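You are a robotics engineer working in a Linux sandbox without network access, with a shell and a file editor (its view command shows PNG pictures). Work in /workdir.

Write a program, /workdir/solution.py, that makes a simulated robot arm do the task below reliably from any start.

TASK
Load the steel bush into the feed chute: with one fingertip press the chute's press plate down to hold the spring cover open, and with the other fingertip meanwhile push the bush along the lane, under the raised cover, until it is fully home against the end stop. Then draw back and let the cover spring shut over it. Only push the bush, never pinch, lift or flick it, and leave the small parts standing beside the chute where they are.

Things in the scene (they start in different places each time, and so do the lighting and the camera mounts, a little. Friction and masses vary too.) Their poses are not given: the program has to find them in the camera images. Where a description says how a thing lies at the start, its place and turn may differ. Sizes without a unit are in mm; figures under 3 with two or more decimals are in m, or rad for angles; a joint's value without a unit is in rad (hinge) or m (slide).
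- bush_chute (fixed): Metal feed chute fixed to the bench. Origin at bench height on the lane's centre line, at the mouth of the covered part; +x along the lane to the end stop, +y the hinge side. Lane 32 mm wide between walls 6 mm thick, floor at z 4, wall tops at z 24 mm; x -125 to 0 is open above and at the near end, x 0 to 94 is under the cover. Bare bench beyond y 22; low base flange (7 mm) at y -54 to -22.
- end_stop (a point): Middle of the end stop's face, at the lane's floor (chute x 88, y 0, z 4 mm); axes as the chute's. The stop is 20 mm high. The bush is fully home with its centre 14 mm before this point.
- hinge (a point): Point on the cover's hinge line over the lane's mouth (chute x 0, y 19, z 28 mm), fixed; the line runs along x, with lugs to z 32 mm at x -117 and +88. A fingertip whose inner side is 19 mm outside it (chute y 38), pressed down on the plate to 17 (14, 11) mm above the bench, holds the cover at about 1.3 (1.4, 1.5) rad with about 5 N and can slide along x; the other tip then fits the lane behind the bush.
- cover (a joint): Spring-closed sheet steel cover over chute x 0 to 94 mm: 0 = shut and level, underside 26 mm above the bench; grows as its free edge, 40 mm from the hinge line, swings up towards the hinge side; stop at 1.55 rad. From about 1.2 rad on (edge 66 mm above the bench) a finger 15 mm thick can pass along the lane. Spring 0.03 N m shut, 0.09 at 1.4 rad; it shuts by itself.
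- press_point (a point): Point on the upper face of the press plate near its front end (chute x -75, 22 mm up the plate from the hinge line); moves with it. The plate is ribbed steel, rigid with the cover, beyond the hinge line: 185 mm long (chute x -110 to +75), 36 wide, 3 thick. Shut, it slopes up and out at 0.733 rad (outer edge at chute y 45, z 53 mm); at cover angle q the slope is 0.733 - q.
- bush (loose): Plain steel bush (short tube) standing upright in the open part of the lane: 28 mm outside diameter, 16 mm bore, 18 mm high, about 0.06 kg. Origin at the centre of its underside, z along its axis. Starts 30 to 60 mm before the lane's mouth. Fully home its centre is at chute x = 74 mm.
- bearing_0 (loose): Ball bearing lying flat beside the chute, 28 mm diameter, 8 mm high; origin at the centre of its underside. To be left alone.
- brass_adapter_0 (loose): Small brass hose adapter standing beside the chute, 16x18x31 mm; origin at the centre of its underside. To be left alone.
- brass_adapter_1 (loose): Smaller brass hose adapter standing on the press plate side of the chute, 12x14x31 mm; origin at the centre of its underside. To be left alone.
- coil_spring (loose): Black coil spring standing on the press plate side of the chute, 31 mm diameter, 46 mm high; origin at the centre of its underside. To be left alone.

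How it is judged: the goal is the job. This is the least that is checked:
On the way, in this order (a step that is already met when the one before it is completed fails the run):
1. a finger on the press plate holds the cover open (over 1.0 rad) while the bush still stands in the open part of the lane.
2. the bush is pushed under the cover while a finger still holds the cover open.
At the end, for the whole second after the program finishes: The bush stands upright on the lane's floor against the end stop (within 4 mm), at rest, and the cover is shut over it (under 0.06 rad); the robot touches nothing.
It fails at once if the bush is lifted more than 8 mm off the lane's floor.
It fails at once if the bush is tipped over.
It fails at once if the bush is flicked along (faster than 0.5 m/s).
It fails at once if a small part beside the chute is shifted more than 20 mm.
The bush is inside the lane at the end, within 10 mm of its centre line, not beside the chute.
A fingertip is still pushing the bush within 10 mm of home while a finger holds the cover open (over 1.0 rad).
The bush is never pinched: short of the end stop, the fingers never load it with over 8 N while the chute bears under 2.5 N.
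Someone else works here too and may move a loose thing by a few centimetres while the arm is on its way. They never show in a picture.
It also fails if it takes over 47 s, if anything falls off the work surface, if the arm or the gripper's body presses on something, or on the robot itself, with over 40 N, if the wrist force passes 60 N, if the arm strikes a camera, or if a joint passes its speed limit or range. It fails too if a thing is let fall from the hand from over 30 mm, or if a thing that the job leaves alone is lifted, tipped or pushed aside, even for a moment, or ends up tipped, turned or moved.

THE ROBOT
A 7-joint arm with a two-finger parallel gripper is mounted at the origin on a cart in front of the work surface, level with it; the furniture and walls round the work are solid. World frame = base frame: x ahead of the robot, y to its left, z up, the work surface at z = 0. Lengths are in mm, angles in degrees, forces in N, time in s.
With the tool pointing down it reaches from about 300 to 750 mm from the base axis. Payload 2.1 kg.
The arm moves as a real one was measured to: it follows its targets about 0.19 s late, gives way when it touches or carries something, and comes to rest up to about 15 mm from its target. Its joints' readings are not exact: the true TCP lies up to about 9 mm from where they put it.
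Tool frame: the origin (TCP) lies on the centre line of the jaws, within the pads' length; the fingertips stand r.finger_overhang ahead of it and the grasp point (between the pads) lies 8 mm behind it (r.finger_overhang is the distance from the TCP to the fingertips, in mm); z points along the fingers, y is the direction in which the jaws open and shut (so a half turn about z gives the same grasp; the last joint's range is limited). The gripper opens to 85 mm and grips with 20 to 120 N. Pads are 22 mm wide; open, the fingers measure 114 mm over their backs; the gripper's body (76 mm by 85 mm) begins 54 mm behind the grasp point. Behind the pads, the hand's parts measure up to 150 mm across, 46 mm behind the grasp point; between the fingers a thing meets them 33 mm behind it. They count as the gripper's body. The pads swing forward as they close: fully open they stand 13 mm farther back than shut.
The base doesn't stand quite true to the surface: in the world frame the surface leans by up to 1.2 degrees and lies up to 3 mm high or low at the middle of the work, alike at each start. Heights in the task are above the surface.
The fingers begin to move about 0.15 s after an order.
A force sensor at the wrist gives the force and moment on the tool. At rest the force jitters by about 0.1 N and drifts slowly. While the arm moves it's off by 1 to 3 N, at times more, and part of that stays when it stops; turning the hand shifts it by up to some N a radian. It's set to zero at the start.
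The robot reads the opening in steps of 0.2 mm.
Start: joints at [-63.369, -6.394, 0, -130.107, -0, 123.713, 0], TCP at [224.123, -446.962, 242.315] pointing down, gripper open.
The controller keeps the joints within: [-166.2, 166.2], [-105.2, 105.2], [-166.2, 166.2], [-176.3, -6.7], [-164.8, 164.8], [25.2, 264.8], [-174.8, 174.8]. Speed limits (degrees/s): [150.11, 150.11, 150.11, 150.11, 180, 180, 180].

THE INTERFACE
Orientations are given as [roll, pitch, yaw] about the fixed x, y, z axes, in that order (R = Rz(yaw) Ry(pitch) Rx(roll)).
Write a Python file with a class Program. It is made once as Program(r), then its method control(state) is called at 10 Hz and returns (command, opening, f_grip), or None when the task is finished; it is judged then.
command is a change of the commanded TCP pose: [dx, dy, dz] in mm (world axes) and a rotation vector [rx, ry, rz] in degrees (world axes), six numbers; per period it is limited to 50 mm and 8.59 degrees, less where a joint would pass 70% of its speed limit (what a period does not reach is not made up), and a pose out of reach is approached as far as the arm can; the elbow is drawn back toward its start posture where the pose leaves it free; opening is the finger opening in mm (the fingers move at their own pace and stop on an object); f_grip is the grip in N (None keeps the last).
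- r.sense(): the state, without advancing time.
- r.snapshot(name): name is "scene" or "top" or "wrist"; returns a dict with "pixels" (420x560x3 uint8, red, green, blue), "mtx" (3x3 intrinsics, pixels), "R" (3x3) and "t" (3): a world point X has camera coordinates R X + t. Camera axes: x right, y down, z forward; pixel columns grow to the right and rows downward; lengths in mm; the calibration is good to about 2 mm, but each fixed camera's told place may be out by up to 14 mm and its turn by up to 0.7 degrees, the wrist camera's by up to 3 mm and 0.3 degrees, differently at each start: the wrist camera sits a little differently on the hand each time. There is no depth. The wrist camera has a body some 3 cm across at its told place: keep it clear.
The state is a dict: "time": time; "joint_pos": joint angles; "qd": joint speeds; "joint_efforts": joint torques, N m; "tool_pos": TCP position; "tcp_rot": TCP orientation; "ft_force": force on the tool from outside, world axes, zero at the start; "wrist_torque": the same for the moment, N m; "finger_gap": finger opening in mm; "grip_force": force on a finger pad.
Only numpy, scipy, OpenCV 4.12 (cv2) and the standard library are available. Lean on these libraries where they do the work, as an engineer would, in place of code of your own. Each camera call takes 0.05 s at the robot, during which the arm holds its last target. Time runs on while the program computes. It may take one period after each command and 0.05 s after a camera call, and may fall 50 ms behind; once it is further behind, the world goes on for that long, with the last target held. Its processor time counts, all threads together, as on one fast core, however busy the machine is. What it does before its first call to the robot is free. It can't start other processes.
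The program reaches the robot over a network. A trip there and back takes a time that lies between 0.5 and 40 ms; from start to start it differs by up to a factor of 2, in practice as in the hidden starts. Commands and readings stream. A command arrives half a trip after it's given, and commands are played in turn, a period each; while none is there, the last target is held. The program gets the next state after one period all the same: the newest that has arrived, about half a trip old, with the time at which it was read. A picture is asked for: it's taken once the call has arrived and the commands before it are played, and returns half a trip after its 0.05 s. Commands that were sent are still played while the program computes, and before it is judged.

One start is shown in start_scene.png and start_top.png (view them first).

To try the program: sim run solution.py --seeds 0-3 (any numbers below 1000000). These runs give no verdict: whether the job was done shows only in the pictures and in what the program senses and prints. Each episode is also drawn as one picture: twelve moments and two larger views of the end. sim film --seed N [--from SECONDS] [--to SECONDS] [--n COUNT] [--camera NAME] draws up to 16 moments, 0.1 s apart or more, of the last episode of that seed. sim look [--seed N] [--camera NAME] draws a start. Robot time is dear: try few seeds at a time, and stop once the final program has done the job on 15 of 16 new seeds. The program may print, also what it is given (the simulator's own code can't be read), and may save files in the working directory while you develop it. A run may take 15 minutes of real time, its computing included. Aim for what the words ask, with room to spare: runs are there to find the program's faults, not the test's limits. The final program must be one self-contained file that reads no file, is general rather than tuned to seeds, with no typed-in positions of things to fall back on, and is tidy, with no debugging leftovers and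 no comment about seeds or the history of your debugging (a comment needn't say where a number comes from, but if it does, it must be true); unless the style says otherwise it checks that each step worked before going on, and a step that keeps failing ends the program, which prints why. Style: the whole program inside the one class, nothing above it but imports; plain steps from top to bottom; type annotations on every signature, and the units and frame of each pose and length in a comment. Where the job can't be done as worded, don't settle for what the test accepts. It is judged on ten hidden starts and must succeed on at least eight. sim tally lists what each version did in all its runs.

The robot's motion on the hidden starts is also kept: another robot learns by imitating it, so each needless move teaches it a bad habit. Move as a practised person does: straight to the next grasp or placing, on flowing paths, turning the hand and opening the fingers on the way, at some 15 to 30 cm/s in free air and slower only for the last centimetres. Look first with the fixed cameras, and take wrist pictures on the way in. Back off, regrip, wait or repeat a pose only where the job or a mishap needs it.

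View /workdir/start_scene.png

View /workdir/start_top.png

```bash
cd /workdir; ls -la; sim --help; sim run --help; sim film --help; sim look --help; nproc; python3 -V
```

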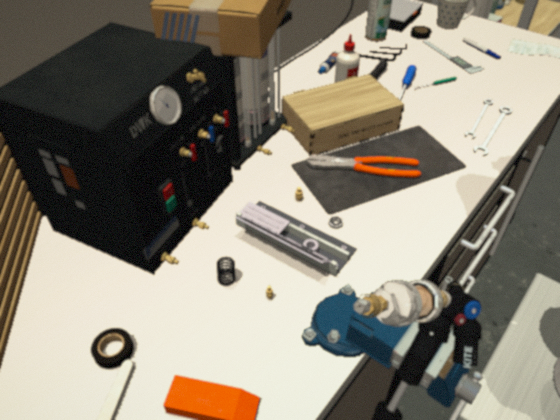

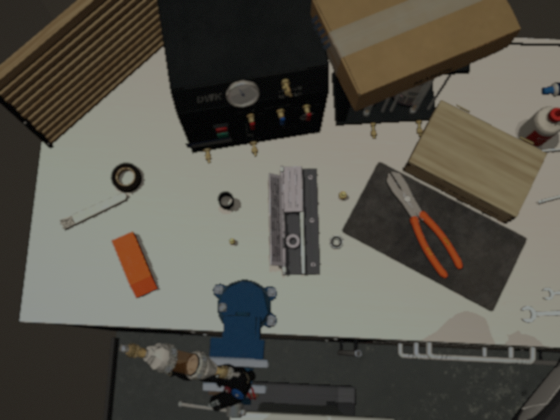

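```text
total 668
drwxr-xr-x  3 agent agent   4096 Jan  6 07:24 .
drwxr-xr-x 23 root  root    4096 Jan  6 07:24 ..
drwxr-xr-x  2 agent agent   4096 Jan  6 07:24 pics
-rw-r--r--  1 agent agent 403523 Jan  1  1970 start_scene.png
-rw-r--r--  1 agent agent 266010 Jan  1  1970 start_top.png
usage: sim [-h] {run,look,film,tally} ...

positional arguments:
  {run,look,film,tally}

options:
  -h, --help            show this help message and exit
usage: sim run [-h] [--seeds SEEDS] [--film] program

positional arguments:
  program

options:
  -h, --help     show this help message and exit
  --seeds SEEDS
  --film
usage: sim film [-h] [--seed SEED] [--from START] [--to STOP] [--n N]
                [--camera CAMERA]

options:
  -h, --help       show this help message and exit
  --seed SEED
  --from START
  --to STOP
  --n N
  --camera CAMERA
usage: sim look [-h] [--seed SEED] [--camera CAMERA]

options:
  -h, --help       show this help message and exit
  --seed SEED
  --camera CAMERA
4
Python 3.13.15
```

```bash
cd /workdir; mkdir -p data; cat > cap.py <<'E'
import numpy as np, pickle, time, os
class Program:
    def __init__(self, r):
        self.r=r
        d={n:r.snapshot(n) for n in ("scene","top","wrist")}
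        d['state']=r.sense(); d['over']=r.finger_overhang
        print(d['state'], r.finger_overhang, [a for a in dir(r) if not a.startswith('_')])
        for n in ("scene","top","wrist"):
            print(n,d[n]['mtx'].tolist(),np.round(d[n]['R'],3).tolist(),np.round(-d[n]['R'].T@d[n]['t'],1))
        k=len(os.listdir('/workdir/data'))
        pickle.dump(d,open(f'/workdir/data/s{time.time():.3f}.pk','wb'))
    def control(self,s): return None
E
sim run cap.py --seeds 0-5; ls data pics
```

```text
seed 0: ran (1.46 s)
  peaks (forces smoothed over 0.04 s; joint_speed as a share of its limit): {'wrist_N': 0.06, 'joint_speed': 0.0}
  printed:
    {'time': 0.1583, 'joint_pos': array([-6.33690069e+01, -6.26233139e+00, -2.32955472e-04, -1.30120970e+02,
           -3.27298154e-05,  1.23723066e+02, -1.42502688e-04]), 'qd': array([-0.02870698, -0.00565831, -0.05189745,  0.05756168,  0.15518831,
            0.08013285,  0.13321158]), 'joint_efforts': array([-1.83329573e-01, -2.72328795e+01, -4.39174895e-01,  2.31195188e+01,
            7.18811551e-01,  2.37694100e+00,  1.51203991e-02]), 'tool_pos': array([ 224.00485403, -446.72826631,  241.07132163]), 'tcp_rot': array([ 1.79999999e+02,  1.35572052e-01, -6.33690777e+01]), 'ft_force': array([-0.05223081,  0.08434425, -0.07946073]), 'wrist_torque': array([-0.00411887,  0.00384944, -0.004238  ]), 'grip_force': 0.0, 'finger_gap': 85.491} 11.0 ['PlanningError', 'finger_overhang', 'sense', 'snapshot']
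    scene [[489.9137014535161, 0.0, 274.841141969615], [0.0, 489.9137014535161, 211.1513017935529], [0.0, 0.0, 1.0]] [[-0.787, -0.617, -0.026], [-0.428, 0.576, -0.696], [0.444, -0.536, -0.718]] [150.3 499.  654.4]
    top [[673.5863520515627, 0.0, 275.80745597122603], [0.0, 673.5863520515627, 205.63765829448772], [0.0, 0.0, 1.0]] [[-0.01, -1.0, 0.002], [-0.974, 0.009, -0.225], [0.225, -0.004, -0.974]] [ 265.1   89.9 1341.7]
    wrist [[468.12689416607316, 0.0, 281.1556622069948], [0.0, 468.12689416607316, 211.55085972935828], [0.0, 0.0, 1.0]] [[0.894, 0.449, -0.0], [0.434, -0.864, 0.255], [0.114, -0.228, -0.967]] [ 192.4 -389.8  373.1]
seed 1: ran (1.46 s)
  peaks (forces smoothed over 0.04 s; joint_speed as a share of its limit): {'wrist_N': 0.06, 'joint_speed': 0.0}
  printed:
    {'time': 0.1583, 'joint_pos': array([-6.33694408e+01, -6.26195752e+00,  1.86235244e-04, -1.30121194e+02,
            6.33782121e-05,  1.23722625e+02,  2.96287188e-05]), 'qd': array([ 0.10111801,  0.08022333,  0.20711687,  0.19312438, -0.09015081,
           -0.0145566 ,  0.19359653]), 'joint_efforts': array([-1.51027432e-01, -2.72496649e+01, -3.99433654e-01,  2.30597174e+01,
            6.42007439e-01,  2.47917649e+00, -3.24369103e-03]), 'tool_pos': array([ 224.0029885 , -446.72438833,  241.06561638]), 'tcp_rot': array([-1.79999968e+02,  1.36611782e-01, -6.33693205e+01]), 'ft_force': array([ 0.01726782,  0.11879484, -0.01653323]), 'wrist_torque': array([0.00417465, 0.00015744, 0.00436826]), 'grip_force': 0.0, 'finger_gap': 85.491} 11.0 ['PlanningError', 'finger_overhang', 'sense', 'snapshot']
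    scene [[489.9137014535161, 0.0, 274.841141969615], [0.0, 489.9137014535161, 211.1513017935529], [0.0, 0.0, 1.0]] [[-0.744, -0.669, -0.014], [-0.47, 0.538, -0.7], [0.476, -0.514, -0.714]] [169.9 519.8 649.6]
    top [[673.5863520515627, 0.0, 275.80745597122603], [0.0, 673.5863520515627, 205.63765829448772], [0.0, 0.0, 1.0]] [[-0.019, -1.0, -0.001], [-0.979, 0.018, -0.201], [0.201, -0.003, -0.98]] [ 255.    82.2 1330.7]
    wrist [[468.12689416607316, 0.0, 281.1556622069948], [0.0, 468.12689416607316, 211.55085972935828], [0.0, 0.0, 1.0]] [[0.894, 0.449, -0.0], [0.434, -0.864, 0.255], [0.114, -0.228, -0.967]] [ 192.4 -389.8  373.1]
seed 2: ran (1.46 s)
  peaks (forces smoothed over 0.04 s; joint_speed as a share of its limit): {'wrist_N': 0.06, 'joint_speed': 0.0}
  printed:
    {'time': 0.1583, 'joint_pos': array([-6.33692298e+01, -6.26213995e+00, -2.41382443e-04, -1.30121544e+02,
           -2.01296208e-04,  1.23722775e+02,  2.12278360e-04]), 'qd': array([-0.01048301,  0.02048445, -0.06425863,  0.03205886,  0.10126432,
            0.17268809,  0.03073087]), 'joint_efforts': array([-1.96510747e-01, -2.70650498e+01, -3.85005300e-01,  2.31027513e+01,
            6.69700032e-01,  2.30484093e+00,  1.67944568e-03]), 'tool_pos': array([ 223.99997634, -446.72418649,  241.06467986]), 'tcp_rot': array([ 1.79999859e+02,  1.36628412e-01, -6.33695702e+01]), 'ft_force': array([-0.08920973,  0.07815143,  0.02103689]), 'wrist_torque': array([0.00845772, 0.00494401, 0.00342689]), 'grip_force': 0.0, 'finger_gap': 85.491} 11.0 ['PlanningError', 'finger_overhang', 'sense', 'snapshot']
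    scene [[489.9137014535161, 0.0, 274.841141969615], [0.0, 489.9137014535161, 211.1513017935529], [0.0, 0.0, 1.0]] [[-0.756, -0.654, -0.011], [-0.465, 0.549, -0.694], [0.46, -0.52, -0.719]] [143.  505.2 655. ]
    top [[673.5863520515627, 0.0, 275.80745597122603], [0.0, 673.5863520515627, 205.63765829448772], [0.0, 0.0, 1.0]] [[-0.026, -1.0, -0.009], [-0.974, 0.027, -0.223], [0.223, 0.003, -0.975]] [ 247.9   70.9 1368.5]
    wrist [[468.12689416607316, 0.0, 281.1556622069948], [0.0, 468.12689416607316, 211.55085972935828], [0.0, 0.0, 1.0]] [[0.894, 0.449, -0.0], [0.434, -0.864, 0.255], [0.114, -0.228, -0.967]] [ 192.4 -389.8  373.1]
seed 3: ran (1.46 s)
  peaks (forces smoothed over 0.04 s; joint_speed as a share of its limit): {'wrist_N': 0.06, 'joint_speed': 0.0}
  printed:
    {'time': 0.1583, 'joint_pos': array([-6.33690358e+01, -6.26222306e+00,  3.78409399e-05, -1.30120813e+02,
           -3.65682243e-04,  1.23723201e+02,  7.97789067e-04]), 'qd': array([ 0.04431277,  0.12353243, -0.03927675, -0.05364631,  0.21369526,
           -0.09474967, -0.08100508]), 'joint_efforts': array([ -0.24319356, -27.13202003,  -0.34602968,  23.11934595,
             0.70568108,   2.47222743,   0.03671798]), 'tool_pos': array([ 224.00649075, -446.72923233,  241.07182238]), 'tcp_rot': array([ 1.79999690e+02,  1.35388817e-01, -6.33695930e+01]), 'ft_force': array([-0.05064204,  0.11905549,  0.02650676]), 'wrist_torque': array([ 0.00579316,  0.00622512, -0.00860086]), 'grip_force': 0.0, 'finger_gap': 85.491} 11.0 ['PlanningError', 'finger_overhang', 'sense', 'snapshot']
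    scene [[489.9137014535161, 0.0, 274.841141969615], [0.0, 489.9137014535161, 211.1513017935529], [0.0, 0.0, 1.0]] [[-0.738, -0.674, 0.01], [-0.488, 0.524, -0.699], [0.466, -0.521, -0.715]] [155.1 518.7 659.9]
    top [[673.5863520515627, 0.0, 275.80745597122603], [0.0, 673.5863520515627, 205.63765829448772], [0.0, 0.0, 1.0]] [[0.019, -1.0, 0.007], [-0.978, -0.02, -0.208], [0.208, -0.003, -0.978]] [ 262.3   70.9 1361.9]
    wrist [[468.12689416607316, 0.0, 281.1556622069948], [0.0, 468.12689416607316, 211.55085972935828], [0.0, 0.0, 1.0]] [[0.894, 0.449, -0.0], [0.434, -0.864, 0.255], [0.114, -0.228, -0.967]] [ 192.4 -389.8  373.1]
seed 4: ran (1.46 s)
  peaks (forces smoothed over 0.04 s; joint_speed as a share of its limit): {'wrist_N': 0.06, 'joint_speed': 0.0}
  printed:
    {'time': 0.1583, 'joint_pos': array([-6.33690948e+01, -6.26247363e+00, -2.45863946e-04, -1.30121246e+02,
           -1.64059778e-04,  1.23722505e+02,  3.52458509e-06]), 'qd': array([ 0.11023028,  0.16667852,  0.02359392,  0.12067395, -0.02497138,
           -0.03321841,  0.08565248]), 'joint_efforts': array([ -0.23288673, -27.16182288,  -0.32015916,  23.10388632,
             0.66656903,   2.48176097,   0.10122279]), 'tool_pos': array([ 224.00173298, -446.724893  ,  241.06952761]), 'tcp_rot': array([ 1.79999891e+02,  1.36267572e-01, -6.33692516e+01]), 'ft_force': array([-0.04447478, -0.06809592,  0.01410926]), 'wrist_torque': array([ 0.00427501, -0.00548742,  0.00810381]), 'grip_force': 0.0, 'finger_gap': 85.491} 11.0 ['PlanningError', 'finger_overhang', 'sense', 'snapshot']
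    scene [[489.9137014535161, 0.0, 274.841141969615], [0.0, 489.9137014535161, 211.1513017935529], [0.0, 0.0, 1.0]] [[-0.759, -0.651, 0.002], [-0.47, 0.546, -0.693], [0.45, -0.527, -0.721]] [160.6 527.1 678.3]
    top [[673.5863520515627, 0.0, 275.80745597122603], [0.0, 673.5863520515627, 205.63765829448772], [0.0, 0.0, 1.0]] [[-0.076, -0.997, -0.007], [-0.971, 0.076, -0.226], [0.226, -0.011, -0.974]] [ 259.    79.2 1323.9]
    wrist [[468.12689416607316, 0.0, 281.1556622069948], [0.0, 468.12689416607316, 211.55085972935828], [0.0, 0.0, 1.0]] [[0.894, 0.449, -0.0], [0.434, -0.864, 0.255], [0.114, -0.228, -0.967]] [ 192.4 -389.8  373.1]
seed 5: ran (1.46 s)
  peaks (forces smoothed over 0.04 s; joint_speed as a share of its limit): {'wrist_N': 0.06, 'joint_speed': 0.0}
  printed:
    {'time': 0.1583, 'joint_pos': array([-6.33694076e+01, -6.26219534e+00, -3.81904371e-04, -1.30121275e+02,
            1.74255072e-04,  1.23722817e+02,  3.03957753e-05]), 'qd': array([-0.08479853, -0.07730035, -0.04283012,  0.03623209,  0.04218167,
            0.01870367, -0.02881293]), 'joint_efforts': array([ -0.22559829, -27.11940097,  -0.41402905,  23.01879722,
             0.66117316,   2.46015583,  -0.04617595]), 'tool_pos': array([ 223.99955033, -446.72689742,  241.06734828]), 'tcp_rot': array([-1.79999814e+02,  1.36262515e-01, -6.33699143e+01]), 'ft_force': array([-0.04266734,  0.06664681, -0.0319634 ]), 'wrist_torque': array([-0.00356399, -0.0018311 , -0.00492234]), 'grip_force': 0.0, 'finger_gap': 85.491} 11.0 ['PlanningError', 'finger_overhang', 'sense', 'snapshot']
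    scene [[489.9137014535161, 0.0, 274.841141969615], [0.0, 489.9137014535161, 211.1513017935529], [0.0, 0.0, 1.0]] [[-0.745, -0.667, -0.011], [-0.451, 0.516, -0.728], [0.492, -0.537, -0.686]] [161.  531.8 652.4]
    top [[673.5863520515627, 0.0, 275.80745597122603], [0.0, 673.5863520515627, 205.63765829448772], [0.0, 0.0, 1.0]] [[-0.041, -0.999, -0.003], [-0.972, 0.041, -0.233], [0.233, -0.007, -0.972]] [ 235.5   78.  1356. ]
    wrist [[468.12689416607316, 0.0, 281.1556622069948], [0.0, 468.12689416607316, 211.55085972935828], [0.0, 0.0, 1.0]] [[0.894, 0.449, -0.0], [0.434, -0.864, 0.255], [0.114, -0.228, -0.967]] [ 192.4 -389.8  373.1]
6 run
data:
s1799220301.814.pk
s1799220301.933.pk
s1799220302.175.pk
s1799220302.866.pk
s1799220314.993.pk
s1799220315.240.pk

pics:
```

```bash
cd /workdir; cat > v.py <<'E'
import pickle,glob,cv2,numpy as np
fs=sorted(glob.glob('data/s*.pk'))
T=[];S=[]
for f in fs:
    d=pickle.load(open(f,'rb'))
    T.append(cv2.resize(d['top']['pixels'][130:310,200:380,::-1],None,fx=3.3,fy=3.3,interpolation=cv2.INTER_CUBIC))
    S.append(cv2.resize(d['scene']['pixels'][160:320,190:390,::-1],None,fx=3,fy=3,interpolation=cv2.INTER_CUBIC))
cv2.imwrite('t.png',np.vstack([np.hstack(T[:3]),np.hstack(T[3:6])]))
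cv2.imwrite('s.png',np.vstack([np.hstack(S[:3]),np.hstack(S[3:6])]))
cv2.imwrite('w.png',d['wrist']['pixels'][:,:,::-1])
E
python3 v.py; python3 -c "import matplotlib; print(1)"; pip list 2>/dev/null
```

View /workdir/t.png

View /workdir/s.png

View /workdir/w.png

```text
Traceback (most recent call last):
  File "<string>", line 1, in <module>
    import matplotlib; print(1)
    ^^^^^^^^^^^^^^^^^
ModuleNotFoundError: No module named 'matplotlib'
```

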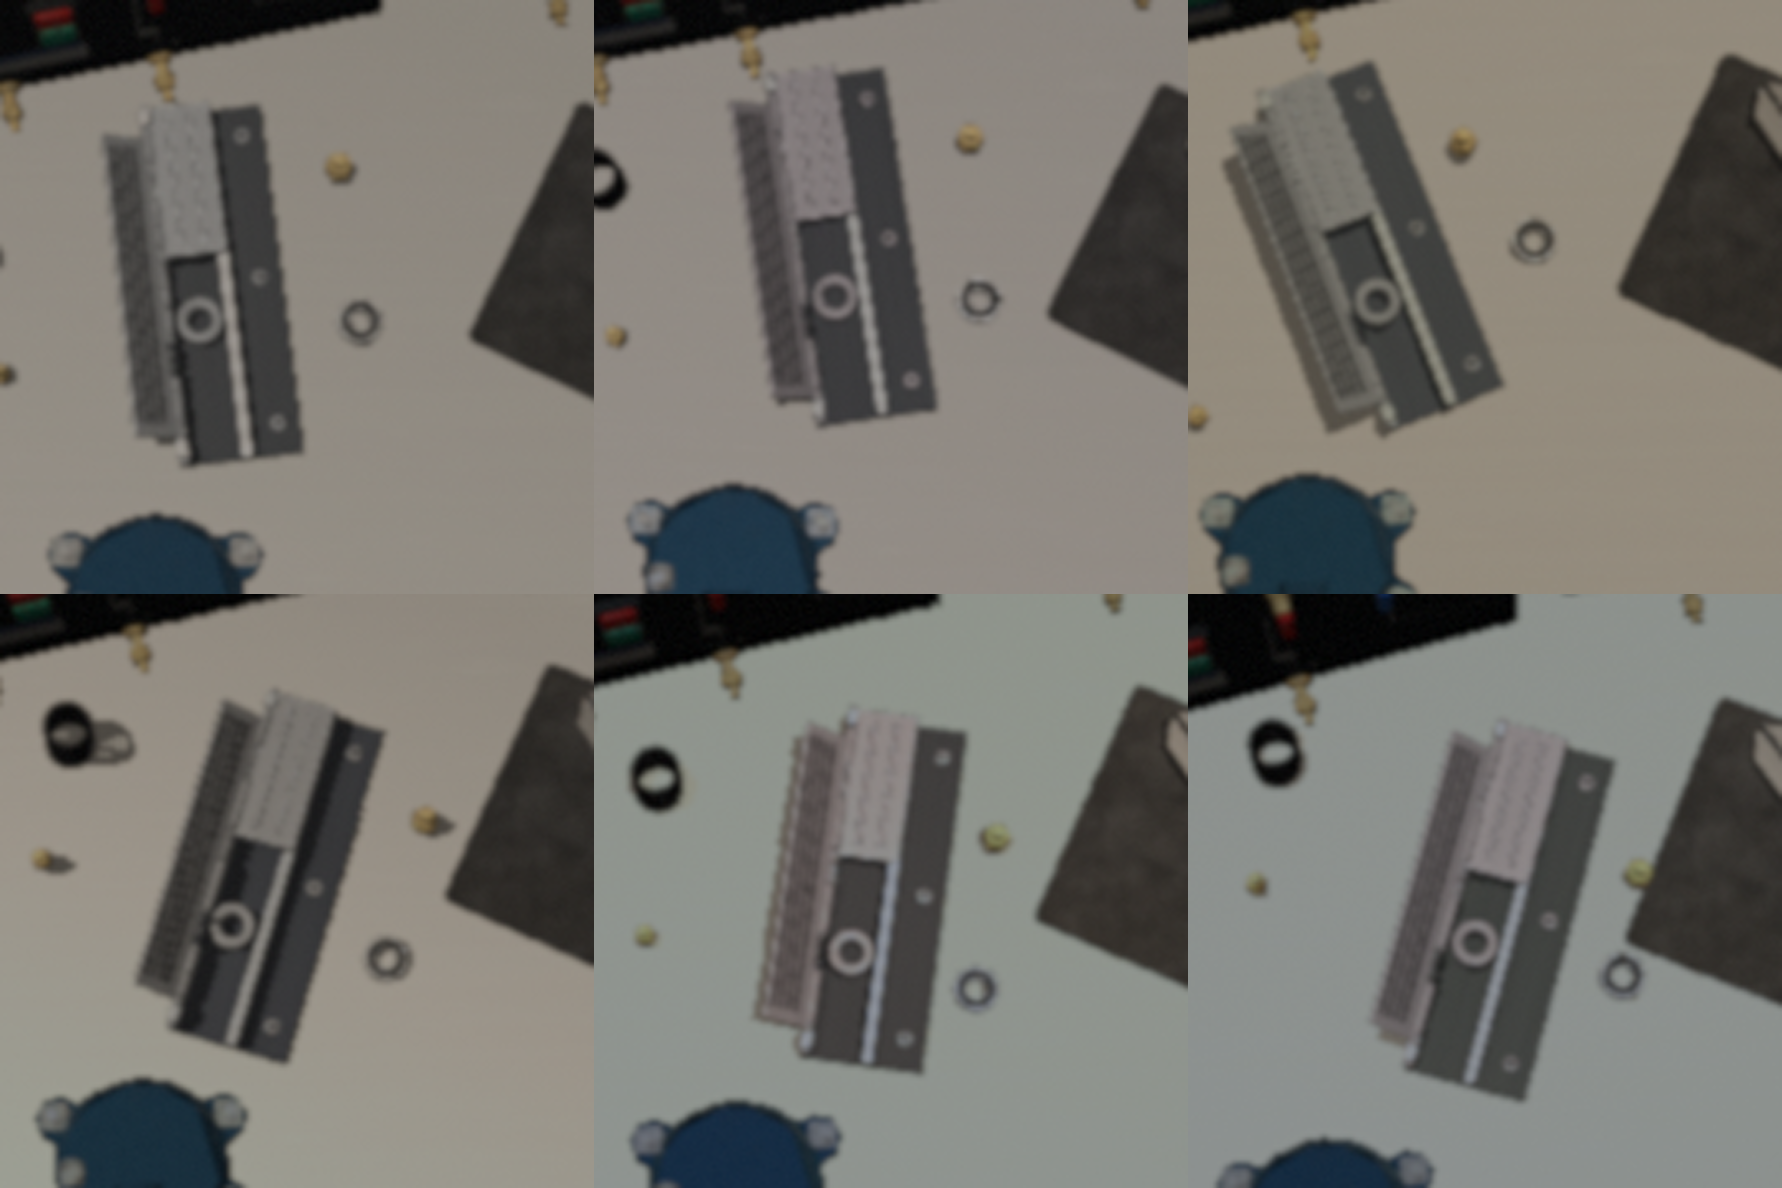

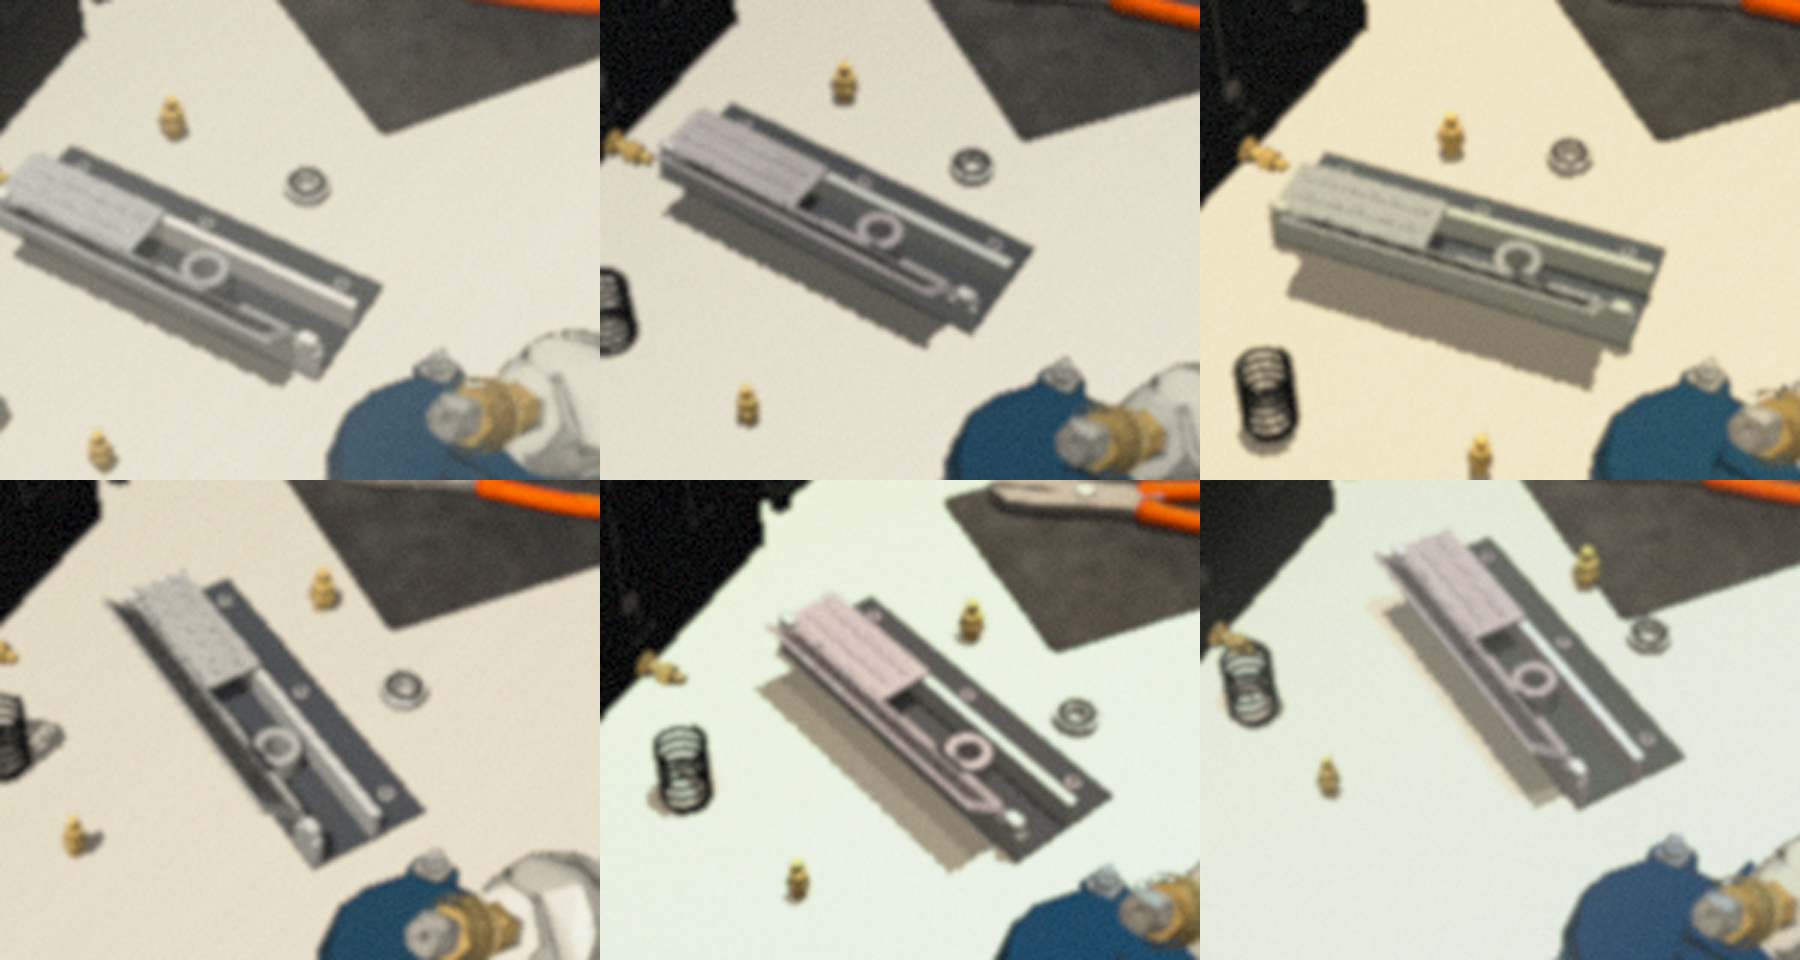

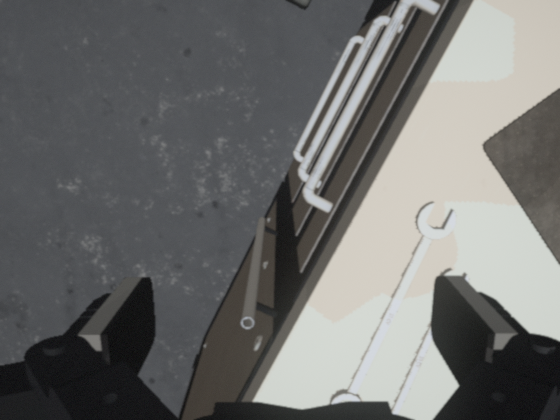

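```bash
cd /workdir; cat > coarse.py <<'E'
import numpy as np, cv2
from scipy.spatial.transform import Rotation as Rot
FACES=[(-125,94,-54,-22,7,.25),(-125,0,-16,16,4,.25),(-125,0,-22,-16,24,1.),(0,94,-21,19,28,.85),(-110,75,19,42,40,.55)]
def proj(s,X):
    c=(X@s['R'].T+s['t'])@s['mtx'].T
    return c[...,:2]/c[...,2:]
def find(s,centre,half,yaws,res=2.,z=18.):
    g=cv2.cvtColor(s['pixels'],cv2.COLOR_RGB2GRAY).astype(np.float32)
    H=s['mtx']@np.c_[s['R'][:,:2],s['R'][:,2]*z+s['t']]
    n=int((half+150)/res); best=(-1,)
    tpl=np.full((int(130/res),int(250/res)),.85,np.float32)
    for x0,x1,y0,y1,_,v in FACES:
        tpl[round((y0+70)/res):round((y1+70)/res),round((x0+140)/res):round((x1+140)/res)]=v
    tpl=cv2.GaussianBlur(tpl,(0,0),1)
    for a in yaws:
        c,si=np.cos(a),np.sin(a)
        A=np.array([[c,-si,centre[0]],[si,c,centre[1]],[0,0,1]])@np.array([[res,0,-n*res],[0,res,-n*res],[0,0,1]])
        im=cv2.warpPerspective(g,H@A,(2*n,2*n),flags=cv2.INTER_LINEAR|cv2.WARP_INVERSE_MAP,borderMode=cv2.BORDER_REPLICATE)
        _,v,_,l=cv2.minMaxLoc(cv2.matchTemplate(im,tpl,cv2.TM_CCOEFF_NORMED))
        if v>best[0]: best=(v,(A@[l[0]+140/res-.5,l[1]+70/res-.5,1])[:2],a)
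    return best
if __name__=='__main__':
    import glob,pickle,time
    for f in sorted(glob.glob('data/s*.pk')):
        d=pickle.load(open(f,'rb'));t=time.time()
        b=find(d['top'],(525,0),250,np.radians(np.arange(-180,180,3)),res=3.)
        print(b[0],b[1],np.degrees(b[2]),time.time()-t)
E
python3 coarse.py
cat > ex1.py <<'E'
import numpy as np, pickle, time, cv2
from scipy.spatial.transform import Rotation as Rot
E
sed -n '3,/^if __name/p' coarse.py | head -n -1 >> ex1.py
cat >> ex1.py <<'E'
class Program:
    def __init__(self, r):
        self.r=r; self.g=self.run(); self.log=[]; self.pics=[]
    def control(self,s):
        self.s=s
        return next(self.g,None)
    def go(self,p,R,T,gap,snap=0):
        p0,R0=self.p.copy(),self.R
        rv=(R*R0.inv()).as_rotvec(); n=int(T*10)
        for i in range(1,n+1):
            u=i/n; u=u**3*(10-15*u+6*u*u)
            pn=p0+(p-p0)*u; Rn=Rot.from_rotvec(rv*u)*R0
            c=np.r_[pn-self.p,(Rn*self.R.inv()).as_rotvec(degrees=True)]
            self.log.append((self.s,self.p.copy(),self.R.as_matrix()))
            self.p,self.R=pn,Rn
            if snap and i%snap==0: self.pics.append((self.r.snapshot('wrist'),self.r.sense()))
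            yield c,gap,20
    def run(self):
        top=self.r.snapshot('top'); sc=self.r.snapshot('scene'); w=self.r.snapshot('wrist')
        self.pics.append((w,self.r.sense()))
        v,c,a=find(top,(525,0),250,np.radians(np.arange(-45,45,3)),res=3.)
        print(v,c,np.degrees(a))
        self.p=np.array(self.s['tool_pos']); self.R=Rot.from_euler('xyz',self.s['tcp_rot'],degrees=True)
        C=Rot.from_euler('z',a); R=C*Rot.from_euler('x',np.pi)
        W=lambda *q: C.apply(q)+np.r_[c,0]
        yield from self.go(W(-50,0,190),R,3.5,32,5)
        yield from self.go(self.p,R,1,32,10)
        yield from self.go(W(-80,22,120),R,1,32,10)
        yield from self.go(self.p,R,1,32,10)
        yield from self.go(W(-80,22,85),R,1,32,10)
        yield from self.go(self.p,R,1,32,10)
        yield from self.go(W(40,22,85),R,2,32,0)
        yield from self.go(self.p,R,1,32,10)
        pickle.dump(dict(top=top,scene=sc,pics=self.pics,log=self.log,c=c,a=a),open(f'/workdir/data/e{c[0]:.0f}_{c[1]:.0f}.pk','wb'))
E
sim run ex1.py --seeds 2-3; ls data pics
```

```text
0.8890673518180847 [567.02387733 121.55860206] 6.000000000000001 0.7461109161376953
0.8802462816238403 [567.17464692  82.10845972] 9.0 0.6662936210632324
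0.7984249591827393 [540.38228326 137.11996704] 21.0 0.6630613803863525
0.8534488081932068 [557.98385397  70.77121857] -18.0 0.6653449535369873
0.8809430003166199 [544.1601933   60.24439387] -9.0 0.6699144840240479
0.8979483246803284 [539.26395627  35.76366245] -21.0 0.6575050354003906
seed 2: ran (13.64 s)
  peaks (forces smoothed over 0.04 s; joint_speed as a share of its limit): {'wrist_N': 1.48, 'joint_speed': 0.19}
  printed:
    0.8534791469573975 [557.98385397  70.77121857] -18.0
seed 3: ran (13.63 s)
  peaks (forces smoothed over 0.04 s; joint_speed as a share of its limit): {'wrist_N': 1.68, 'joint_speed': 0.19}
  printed:
    0.8802139163017273 [567.17464692  82.10845972] 9.0
seed 2 drawn, picture: /workdir/pics/film_8_2.png
seed 3 drawn, picture: /workdir/pics/film_8_3.png
2 run
data:
e558_71.pk
e567_82.pk
s1799220301.814.pk
s1799220301.933.pk
s1799220302.175.pk
s1799220302.866.pk
s1799220314.993.pk
s1799220315.240.pk

pics:
film_8_2.png
film_8_3.png
```

```bash
cd /workdir; cat > v2.py <<'E'
import pickle,glob,cv2,numpy as np
d=pickle.load(open('data/e558_71.pk','rb'))
P=d['pics'];print(len(P))
I=[p[0]['pixels'][:,:,::-1] for p in P[3:15]]
cv2.imwrite('w.png',np.vstack([np.hstack(I[i:i+3]) for i in (0,3,6,9)]))
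cv2.imwrite('w2.png',cv2.resize(P[10][0]['pixels'][:,:,::-1],None,fx=3,fy=3,interpolation=cv2.INTER_CUBIC))
np.set_printoptions(precision=1,suppress=True,linewidth=200)
from scipy.spatial.transform import Rotation as Rot
for s,p,R in d['log'][::2]:
    print(round(s['time'],2),p,s['tool_pos']-p,(Rot.from_euler('xyz',s['tcp_rot'],degrees=True)*Rot.from_matrix(R).inv()).as_rotvec(degrees=True),s['ft_force'],s['finger_gap'])
for w,s in P:
    R=Rot.from_euler('xyz',s['tcp_rot'],degrees=True).as_matrix()
    print(np.round(R.T@(-w['R'].T@w['t']-s['tool_pos']),2).tolist(),np.round(Rot.from_matrix(w['R']@R).as_rotvec(degrees=True),2).tolist(),w.keys())
E
python3 v2.py
```

View /workdir/w.png

View /workdir/w2.png

View /workdir/pics/film_8_2.png

```text
14
Traceback (most recent call last):
  File "/workdir/v2.py", line 5, in <module>
    cv2.imwrite('w.png',np.vstack([np.hstack(I[i:i+3]) for i in (0,3,6,9)]))
                        ~~~~~~~~~^^^^^^^^^^^^^^^^^^^^^^^^^^^^^^^^^^^^^^^^^^
ValueError: all the input array dimensions except for the concatenation axis must match exactly, but along dimension 1, the array at index 0 has size 1680 and the array at index 3 has size 1120
```

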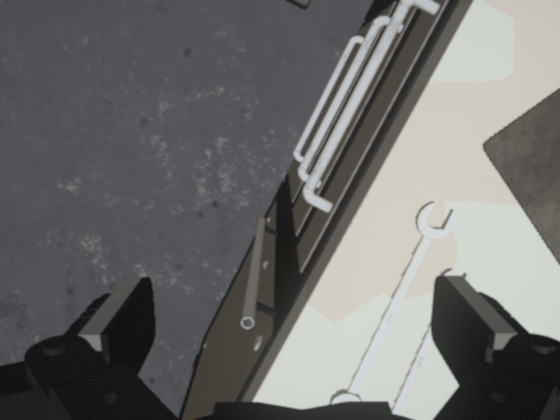

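```text
The path /workdir/w2.png does not exist. Please provide a valid path.
```

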